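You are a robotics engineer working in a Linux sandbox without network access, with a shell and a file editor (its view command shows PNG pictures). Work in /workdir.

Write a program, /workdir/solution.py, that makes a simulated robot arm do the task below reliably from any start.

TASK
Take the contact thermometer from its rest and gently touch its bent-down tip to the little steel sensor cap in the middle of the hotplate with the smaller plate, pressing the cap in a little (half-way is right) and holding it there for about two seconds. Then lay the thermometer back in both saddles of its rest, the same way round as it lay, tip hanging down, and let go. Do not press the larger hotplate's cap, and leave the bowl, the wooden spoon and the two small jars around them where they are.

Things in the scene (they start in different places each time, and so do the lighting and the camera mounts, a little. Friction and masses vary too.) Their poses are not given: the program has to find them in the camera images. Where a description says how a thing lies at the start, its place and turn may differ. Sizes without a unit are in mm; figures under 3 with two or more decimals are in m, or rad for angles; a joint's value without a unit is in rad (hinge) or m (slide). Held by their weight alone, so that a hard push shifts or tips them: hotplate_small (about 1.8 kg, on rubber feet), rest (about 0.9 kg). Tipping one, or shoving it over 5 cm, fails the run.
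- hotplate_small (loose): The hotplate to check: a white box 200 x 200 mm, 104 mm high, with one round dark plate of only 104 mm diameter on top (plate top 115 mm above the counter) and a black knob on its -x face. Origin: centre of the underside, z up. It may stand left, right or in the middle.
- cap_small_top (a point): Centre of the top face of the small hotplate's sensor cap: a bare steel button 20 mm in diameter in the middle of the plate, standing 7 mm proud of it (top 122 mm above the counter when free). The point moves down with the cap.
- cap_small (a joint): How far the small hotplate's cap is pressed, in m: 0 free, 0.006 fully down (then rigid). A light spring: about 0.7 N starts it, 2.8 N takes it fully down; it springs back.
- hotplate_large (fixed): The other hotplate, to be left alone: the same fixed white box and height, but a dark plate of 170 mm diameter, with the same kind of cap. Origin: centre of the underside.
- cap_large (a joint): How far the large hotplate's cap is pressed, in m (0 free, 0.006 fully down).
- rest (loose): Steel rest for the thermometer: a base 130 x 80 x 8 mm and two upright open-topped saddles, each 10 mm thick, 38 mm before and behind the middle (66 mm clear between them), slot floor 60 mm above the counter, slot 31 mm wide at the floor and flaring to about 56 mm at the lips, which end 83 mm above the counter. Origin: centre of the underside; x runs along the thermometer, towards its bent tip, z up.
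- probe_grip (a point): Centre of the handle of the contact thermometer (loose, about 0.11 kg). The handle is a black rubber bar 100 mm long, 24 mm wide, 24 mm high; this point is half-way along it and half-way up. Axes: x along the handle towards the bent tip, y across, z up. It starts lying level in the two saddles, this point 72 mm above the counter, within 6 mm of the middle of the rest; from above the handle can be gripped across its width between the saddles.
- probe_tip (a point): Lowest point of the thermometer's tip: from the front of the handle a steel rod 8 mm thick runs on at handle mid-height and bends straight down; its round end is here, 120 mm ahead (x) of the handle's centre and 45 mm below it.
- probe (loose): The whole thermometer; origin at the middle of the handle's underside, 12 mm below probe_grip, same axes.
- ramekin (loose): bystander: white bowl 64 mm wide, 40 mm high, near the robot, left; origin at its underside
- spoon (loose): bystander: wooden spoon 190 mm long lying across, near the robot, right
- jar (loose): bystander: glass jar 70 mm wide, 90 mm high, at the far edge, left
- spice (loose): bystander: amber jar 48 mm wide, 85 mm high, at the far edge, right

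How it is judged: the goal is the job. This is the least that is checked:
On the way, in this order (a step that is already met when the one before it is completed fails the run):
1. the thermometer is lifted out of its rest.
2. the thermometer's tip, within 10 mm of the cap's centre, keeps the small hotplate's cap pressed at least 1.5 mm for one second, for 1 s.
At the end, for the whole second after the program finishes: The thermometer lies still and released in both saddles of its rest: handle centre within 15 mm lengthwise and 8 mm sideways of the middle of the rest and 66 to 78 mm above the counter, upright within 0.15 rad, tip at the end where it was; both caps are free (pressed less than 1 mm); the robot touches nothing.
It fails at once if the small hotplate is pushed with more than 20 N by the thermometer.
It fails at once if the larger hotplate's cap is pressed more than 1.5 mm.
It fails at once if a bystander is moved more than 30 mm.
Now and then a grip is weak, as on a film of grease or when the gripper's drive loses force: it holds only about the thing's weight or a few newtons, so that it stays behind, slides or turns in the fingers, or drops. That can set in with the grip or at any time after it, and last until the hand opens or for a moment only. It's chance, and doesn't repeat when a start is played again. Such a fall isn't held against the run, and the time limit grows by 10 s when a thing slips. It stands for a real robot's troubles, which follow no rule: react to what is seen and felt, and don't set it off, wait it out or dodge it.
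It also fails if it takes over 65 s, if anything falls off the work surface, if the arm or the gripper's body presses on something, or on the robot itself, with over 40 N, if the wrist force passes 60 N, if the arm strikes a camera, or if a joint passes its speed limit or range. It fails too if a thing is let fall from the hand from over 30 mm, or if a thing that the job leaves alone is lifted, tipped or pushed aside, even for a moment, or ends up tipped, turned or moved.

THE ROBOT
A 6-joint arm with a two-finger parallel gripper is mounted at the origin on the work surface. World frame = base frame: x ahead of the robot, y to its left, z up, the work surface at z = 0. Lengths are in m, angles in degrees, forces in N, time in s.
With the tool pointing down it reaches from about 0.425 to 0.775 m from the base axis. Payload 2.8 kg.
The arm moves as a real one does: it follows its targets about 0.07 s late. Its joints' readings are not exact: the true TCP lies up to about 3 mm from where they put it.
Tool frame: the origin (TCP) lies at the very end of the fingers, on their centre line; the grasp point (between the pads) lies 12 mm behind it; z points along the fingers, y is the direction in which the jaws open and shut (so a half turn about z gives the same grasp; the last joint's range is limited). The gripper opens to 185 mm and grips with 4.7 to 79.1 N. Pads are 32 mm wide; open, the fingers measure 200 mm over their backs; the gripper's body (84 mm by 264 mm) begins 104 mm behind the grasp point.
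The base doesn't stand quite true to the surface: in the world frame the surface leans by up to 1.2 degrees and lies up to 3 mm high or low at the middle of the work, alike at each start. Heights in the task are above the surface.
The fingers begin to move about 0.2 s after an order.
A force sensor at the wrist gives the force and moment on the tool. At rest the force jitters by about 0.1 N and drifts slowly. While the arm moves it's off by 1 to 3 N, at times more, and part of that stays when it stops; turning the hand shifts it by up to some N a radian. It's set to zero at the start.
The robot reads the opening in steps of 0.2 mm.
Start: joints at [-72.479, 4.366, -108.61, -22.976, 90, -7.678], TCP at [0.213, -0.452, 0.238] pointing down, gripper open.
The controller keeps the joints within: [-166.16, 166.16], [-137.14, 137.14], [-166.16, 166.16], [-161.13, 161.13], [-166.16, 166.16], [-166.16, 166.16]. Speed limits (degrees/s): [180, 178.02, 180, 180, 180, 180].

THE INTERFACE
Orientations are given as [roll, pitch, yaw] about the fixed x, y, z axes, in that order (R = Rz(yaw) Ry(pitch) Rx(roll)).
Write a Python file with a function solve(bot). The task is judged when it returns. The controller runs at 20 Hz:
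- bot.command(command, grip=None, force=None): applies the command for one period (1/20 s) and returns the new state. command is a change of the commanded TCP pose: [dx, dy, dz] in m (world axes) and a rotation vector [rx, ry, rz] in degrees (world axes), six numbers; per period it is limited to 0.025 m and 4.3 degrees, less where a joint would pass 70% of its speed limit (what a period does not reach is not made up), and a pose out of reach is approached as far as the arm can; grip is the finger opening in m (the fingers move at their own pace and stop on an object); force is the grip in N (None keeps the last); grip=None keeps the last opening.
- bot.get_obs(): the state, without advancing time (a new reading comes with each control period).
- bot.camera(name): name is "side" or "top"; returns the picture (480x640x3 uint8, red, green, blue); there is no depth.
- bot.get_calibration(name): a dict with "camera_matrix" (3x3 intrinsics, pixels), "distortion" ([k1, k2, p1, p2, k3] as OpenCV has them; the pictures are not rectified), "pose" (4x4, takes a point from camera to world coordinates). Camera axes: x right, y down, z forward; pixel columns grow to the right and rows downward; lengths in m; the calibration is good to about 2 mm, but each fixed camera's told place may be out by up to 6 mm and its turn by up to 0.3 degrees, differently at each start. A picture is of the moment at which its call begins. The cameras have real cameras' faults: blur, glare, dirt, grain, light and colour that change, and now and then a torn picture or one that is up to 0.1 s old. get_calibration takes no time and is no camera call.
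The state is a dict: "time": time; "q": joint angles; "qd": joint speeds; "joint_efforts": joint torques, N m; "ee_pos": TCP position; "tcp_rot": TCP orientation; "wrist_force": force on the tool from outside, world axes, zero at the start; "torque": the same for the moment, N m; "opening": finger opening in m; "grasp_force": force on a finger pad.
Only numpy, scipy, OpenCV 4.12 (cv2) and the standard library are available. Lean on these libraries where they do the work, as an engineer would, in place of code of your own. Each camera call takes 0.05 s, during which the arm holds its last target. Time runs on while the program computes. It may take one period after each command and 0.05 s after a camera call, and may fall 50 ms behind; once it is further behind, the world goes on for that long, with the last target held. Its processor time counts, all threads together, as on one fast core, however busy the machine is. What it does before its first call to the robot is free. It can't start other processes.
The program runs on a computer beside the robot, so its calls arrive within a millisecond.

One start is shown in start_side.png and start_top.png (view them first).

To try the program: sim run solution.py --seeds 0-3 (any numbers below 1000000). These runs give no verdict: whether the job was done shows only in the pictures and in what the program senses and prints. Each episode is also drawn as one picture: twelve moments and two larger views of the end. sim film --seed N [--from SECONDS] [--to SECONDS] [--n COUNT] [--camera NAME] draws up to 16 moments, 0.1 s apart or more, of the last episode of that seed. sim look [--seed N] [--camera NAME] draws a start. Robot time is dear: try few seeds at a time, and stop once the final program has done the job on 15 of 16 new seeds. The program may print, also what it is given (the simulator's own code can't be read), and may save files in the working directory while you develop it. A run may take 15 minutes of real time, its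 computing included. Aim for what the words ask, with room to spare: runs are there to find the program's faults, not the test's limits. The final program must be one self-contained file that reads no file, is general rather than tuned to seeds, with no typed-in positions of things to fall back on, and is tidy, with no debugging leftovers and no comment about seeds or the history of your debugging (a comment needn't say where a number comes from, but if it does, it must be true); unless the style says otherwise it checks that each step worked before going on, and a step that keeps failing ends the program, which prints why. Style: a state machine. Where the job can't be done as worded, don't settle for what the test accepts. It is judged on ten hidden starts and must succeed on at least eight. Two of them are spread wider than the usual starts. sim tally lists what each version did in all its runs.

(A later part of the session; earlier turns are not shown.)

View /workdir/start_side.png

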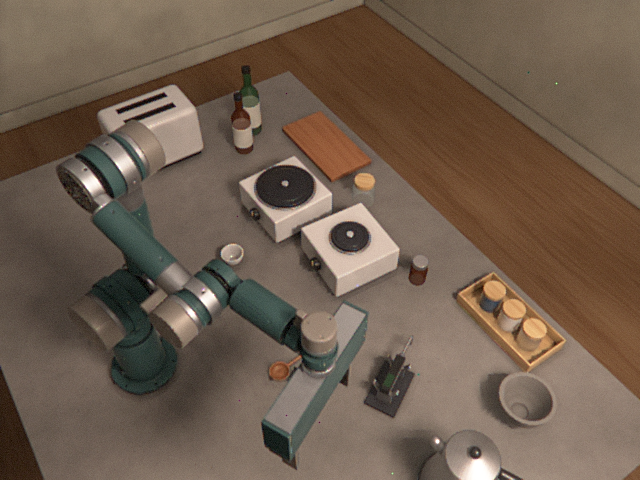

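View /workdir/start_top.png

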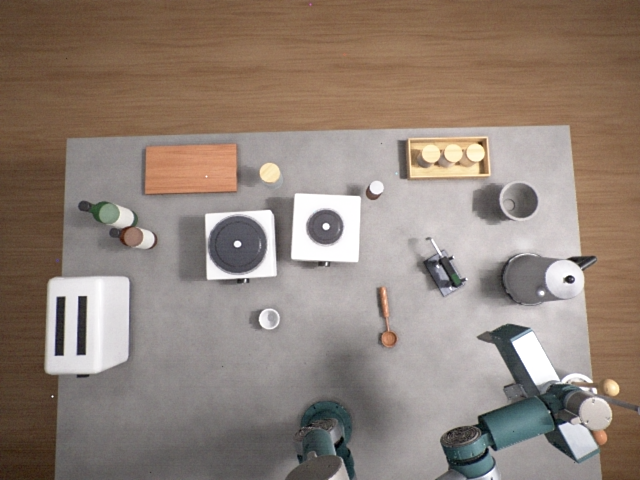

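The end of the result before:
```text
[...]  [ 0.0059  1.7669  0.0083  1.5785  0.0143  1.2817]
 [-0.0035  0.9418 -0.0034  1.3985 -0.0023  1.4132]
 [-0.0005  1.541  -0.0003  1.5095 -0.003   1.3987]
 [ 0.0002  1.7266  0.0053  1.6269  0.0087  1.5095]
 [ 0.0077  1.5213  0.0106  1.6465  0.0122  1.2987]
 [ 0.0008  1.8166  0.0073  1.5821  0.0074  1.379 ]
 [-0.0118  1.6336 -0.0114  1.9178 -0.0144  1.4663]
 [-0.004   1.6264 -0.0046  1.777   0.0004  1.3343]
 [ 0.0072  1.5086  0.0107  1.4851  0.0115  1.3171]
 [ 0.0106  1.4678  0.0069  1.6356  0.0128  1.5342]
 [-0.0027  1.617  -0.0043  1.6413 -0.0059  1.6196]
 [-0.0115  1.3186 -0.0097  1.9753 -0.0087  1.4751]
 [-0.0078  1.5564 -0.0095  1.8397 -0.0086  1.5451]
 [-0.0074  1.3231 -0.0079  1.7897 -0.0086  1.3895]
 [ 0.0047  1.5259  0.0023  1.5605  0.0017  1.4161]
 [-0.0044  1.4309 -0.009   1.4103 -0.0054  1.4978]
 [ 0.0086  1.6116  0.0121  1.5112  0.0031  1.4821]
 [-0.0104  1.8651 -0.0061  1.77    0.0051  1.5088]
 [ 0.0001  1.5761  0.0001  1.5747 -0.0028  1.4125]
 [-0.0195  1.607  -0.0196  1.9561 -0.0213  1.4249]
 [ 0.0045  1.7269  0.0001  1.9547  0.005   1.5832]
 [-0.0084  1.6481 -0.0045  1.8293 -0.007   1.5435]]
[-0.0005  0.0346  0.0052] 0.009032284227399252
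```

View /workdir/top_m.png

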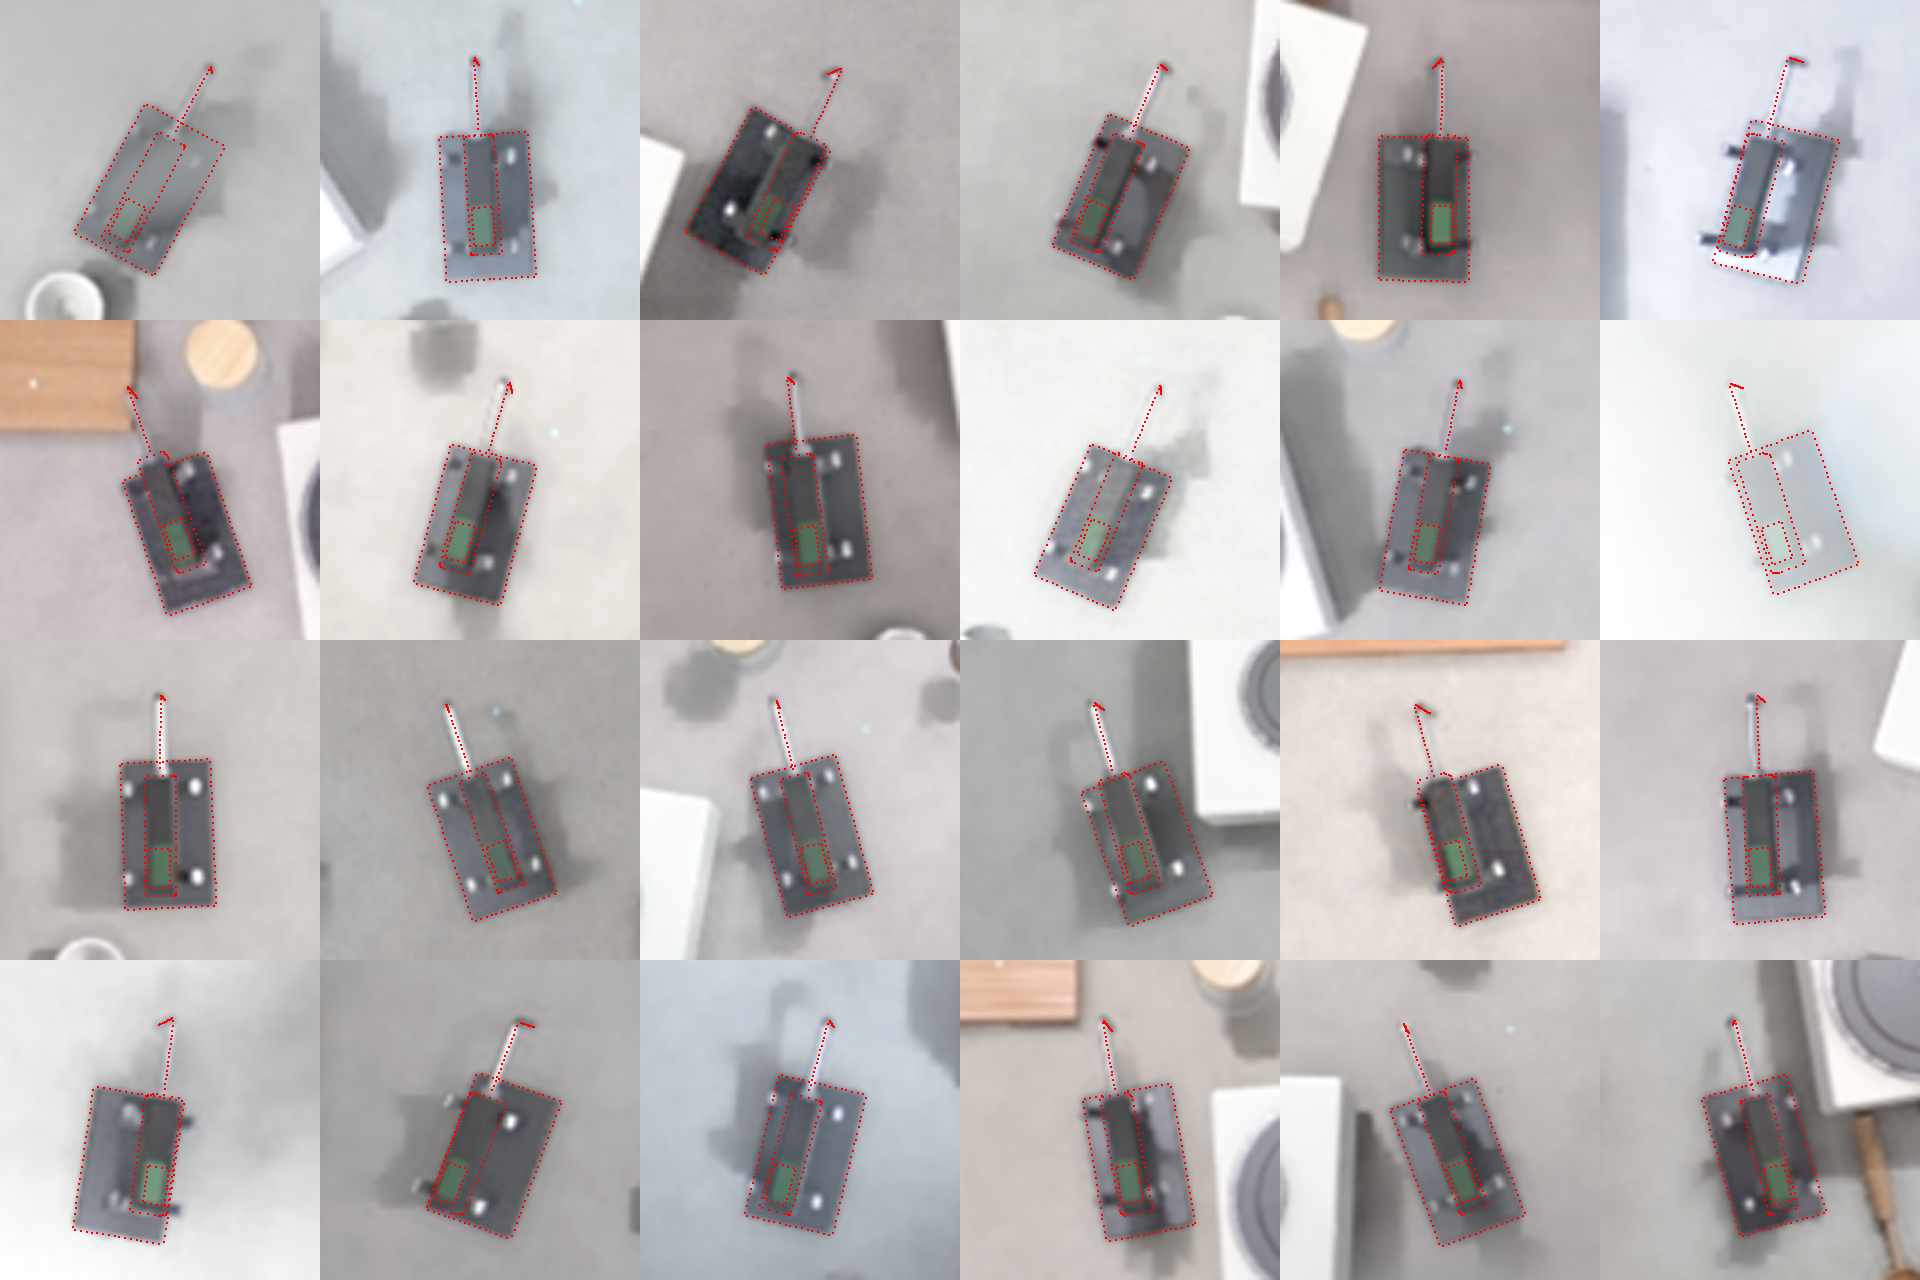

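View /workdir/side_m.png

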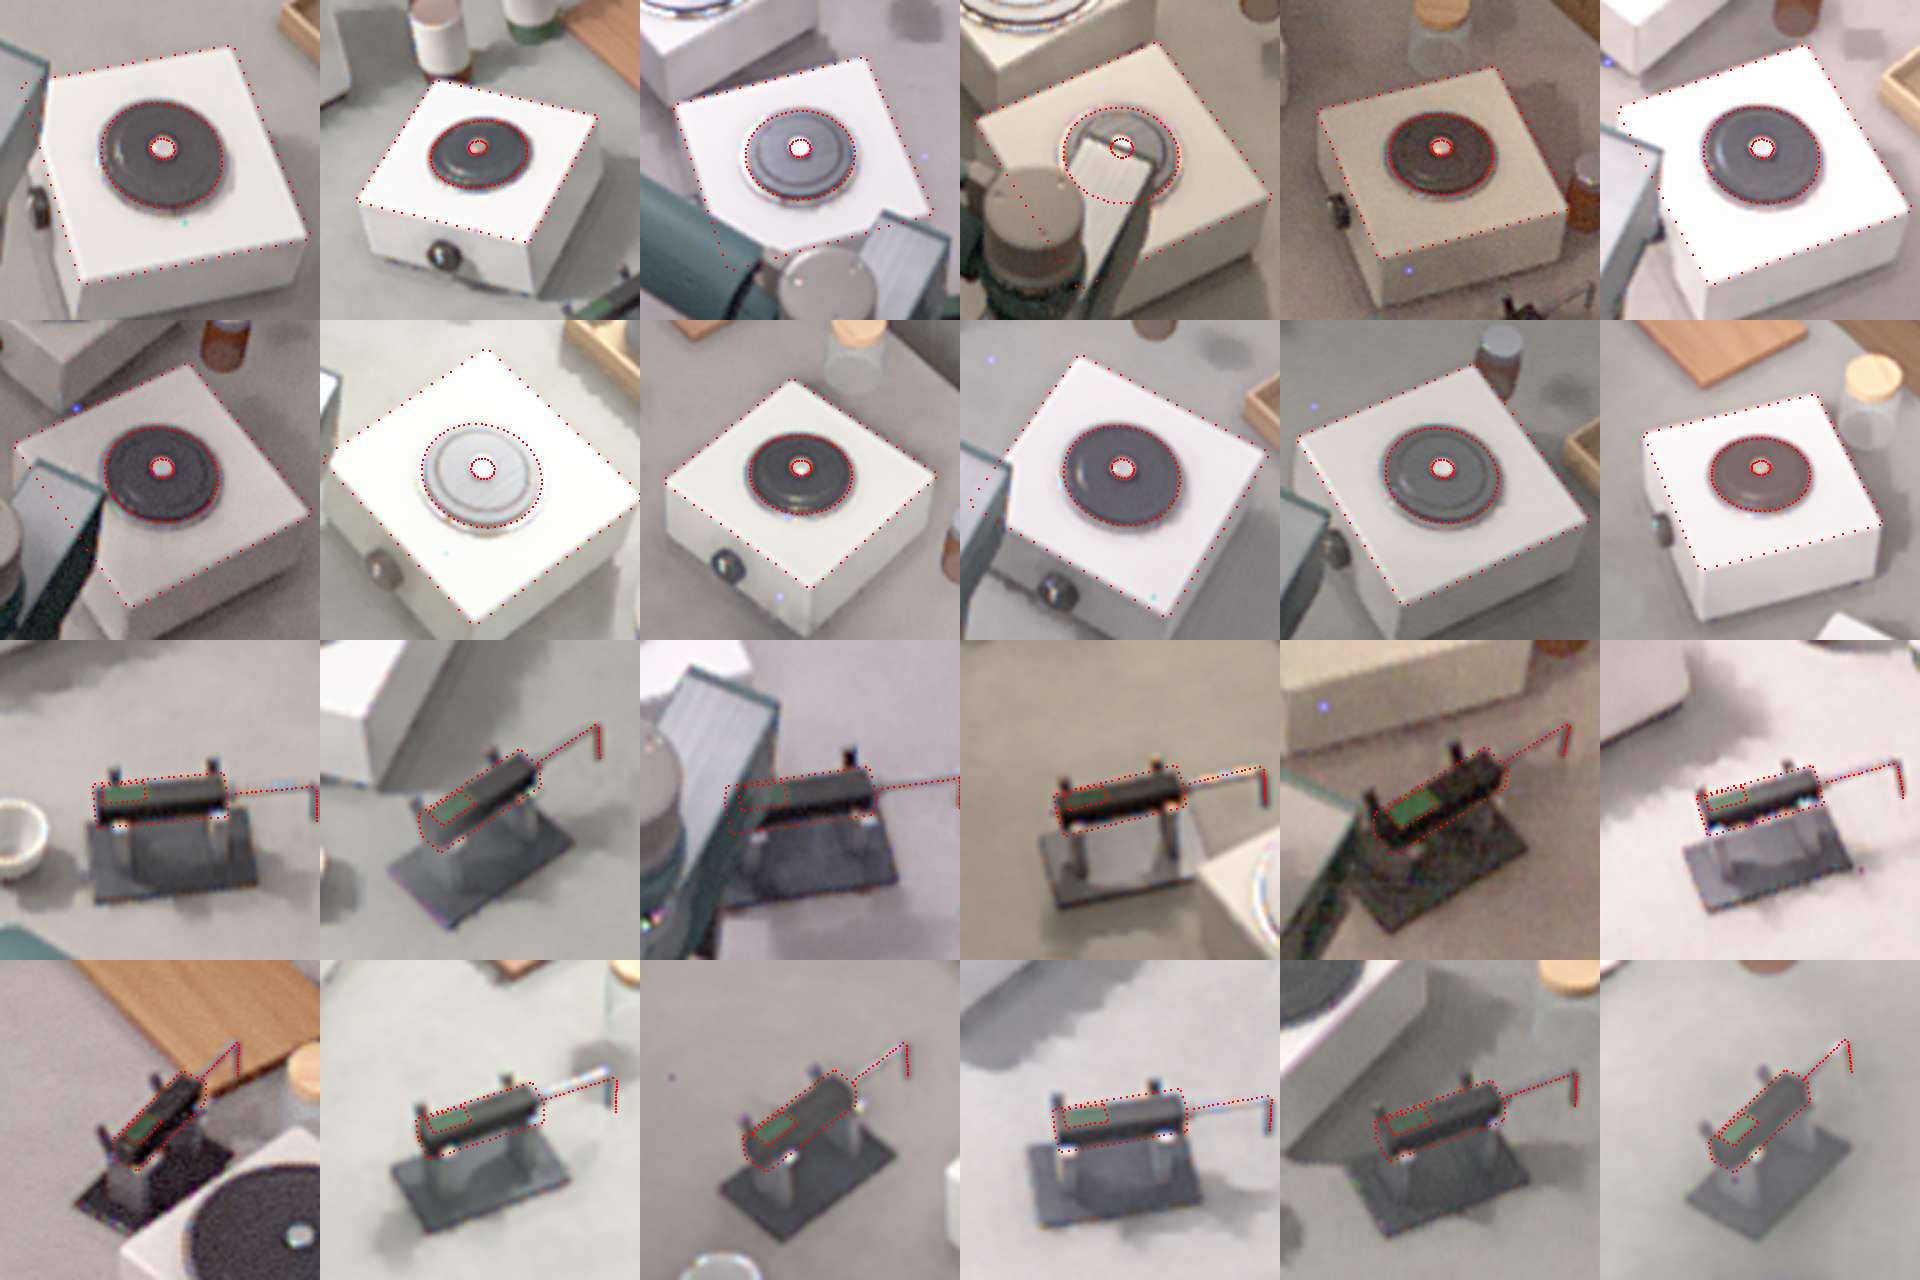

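```bash
cd /workdir; cat > e1.py <<'E'
import numpy as np, pickle
from scipy.spatial.transform import Rotation as Ro
def solve(bot):
    log=[];o=bot.get_obs();st={'p':o['ee_pos'].copy(),'R':Ro.from_euler('xyz',o['tcp_rot'],degrees=True)}
    def step(p,R,**k):
        o=bot.command([*(p-st['p']),*(R*st['R'].inv()).as_rotvec(degrees=True)],**k);st['p']=p.copy();st['R']=R;o['cmd']=p.copy();log.append(o);return o
    def move(p,yaw,v=.3,**k):
        p=np.array(p,float);p0=st['p'];R0=st['R'];rv=(Ro.from_euler('xyz',[180,0,yaw],degrees=True)*R0.inv()).as_rotvec()
        n=int(max(np.linalg.norm(p-p0)/v,np.linalg.norm(rv)/.9,.3)*1.5*20)
        for i in range(1,n+1):
            s=i/n;s=s*s*(3-2*s);step(p0+(p-p0)*s,Ro.from_rotvec(rv*s)*R0,**k)
    def wait(n):
        for i in range(n):o=step(st['p'],st['R'])
        return o
    pics=[]
    for x,y in[(.35,-.36),(.69,-.27),(.70,.27),(.42,.42),(.40,.0)]:
        yaw=np.degrees(np.arctan2(y,x))*.5
        move([x,y,.2],yaw,grip=0.0,force=20);move([x,y,.016],yaw);wait(6)
        f0=np.mean([wait(1)['wrist_force'] for _ in range(4)],0)
        for i in range(100):
            o=step(st['p']-[0,0,.0004],st['R'])
            if o['wrist_force'][2]-f0[2]>4:break
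        o=wait(3);print(o['ee_pos'].round(4),st['p'].round(4),(o['wrist_force']-f0).round(2),o['time'])
        pics.append((o,bot.camera('top'),bot.camera('side')))
        move([x,y,.2],yaw)
    pickle.dump((log,pics,bot.get_calibration('top'),bot.get_calibration('side')),open('/workdir/data/e1.pkl','wb'))
E
sim run e1.py --seeds 3; python3 -c "import matplotlib" ; cat > plot.py <<'E'
import numpy as np,cv2
def plot(t,rows,name,W=1800,H=170):
    out=[]
    for lab,ys in rows:
        ys=np.array(ys,float).reshape(len(t),-1);im=np.full((H,W,3),255,np.uint8);lo,hi=ys.min(),ys.max()+1e-9
        for k in range(int(t[0])+1,int(t[-1])+1):
            x=int((k-t[0])/(t[-1]-t[0])*W);cv2.line(im,(x,0),(x,H),(225,225,225));cv2.putText(im,str(k),(x,H-3),0,.35,(0,0,0))
        for y,c in zip(ys.T,[(0,0,255),(0,160,0),(255,0,0)]):
            cv2.polylines(im,[np.c_[(t-t[0])/(t[-1]-t[0])*W,H-5-(y-lo)/(hi-lo)*(H-10)].astype(np.int32)],0,c)
        cv2.putText(im,'%s [%.3f %.3f]'%(lab,lo,hi),(5,14),0,.5,(0,0,0));im[-1]=0;out.append(im)
    cv2.imwrite(name,np.vstack(out))
E
python3 -c "
from plot import *;import pickle
log,pics,_,_=pickle.load(open('data/e1.pkl','rb'));g=lambda k:np.array([o[k] for o in log])
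plot(g('time'),[('z',g('ee_pos')[:,2]),('err',(g('ee_pos')-g('cmd')).clip(-.002,.002)),('F',g('wrist_force').clip(-6,6)),('M',g('torque').clip(-.5,.5)),('open',g('opening')),('gf',g('grasp_force'))],'z.png')
cv2.imwrite('top_m.png',np.vstack([np.hstack([p[k] for p in pics[1:4]]) for k in (1,2)])[...,::-1])"
```

View /workdir/z.png

View /workdir/top_m.png

```text
seed 3: ran (34.4 s)
  peaks (forces smoothed over 0.04 s; joint_speed as a share of its limit): {'wrist_N': 24.15, 'joint_speed': 0.59}
  printed:
    [ 0.3501 -0.3606 -0.0041] [ 0.35   -0.36   -0.0056] [-7.81  9.64 19.2 ] 5.45
    [ 0.6902 -0.2705 -0.0008] [ 0.69   -0.27   -0.0024] [-11.41   5.1   12.14] 12.15
    [0.7002 0.2696 0.0041] [0.7    0.27   0.0028] [-10.45  -2.58  10.9 ] 19.15
    [0.4201 0.4197 0.0035] [0.42  0.42  0.002] [-10.    -8.49  16.47] 25.05
    [ 0.4002 -0.0006 -0.0007] [ 0.4    0.    -0.002] [-9.79  0.84 18.78] 32.0
seed 3 drawn, picture: /workdir/pics/film_25_3.png
1 run
Traceback (most recent call last):
  File "<string>", line 1, in <module>
    import matplotlib
ModuleNotFoundError: No module named 'matplotlib'
```

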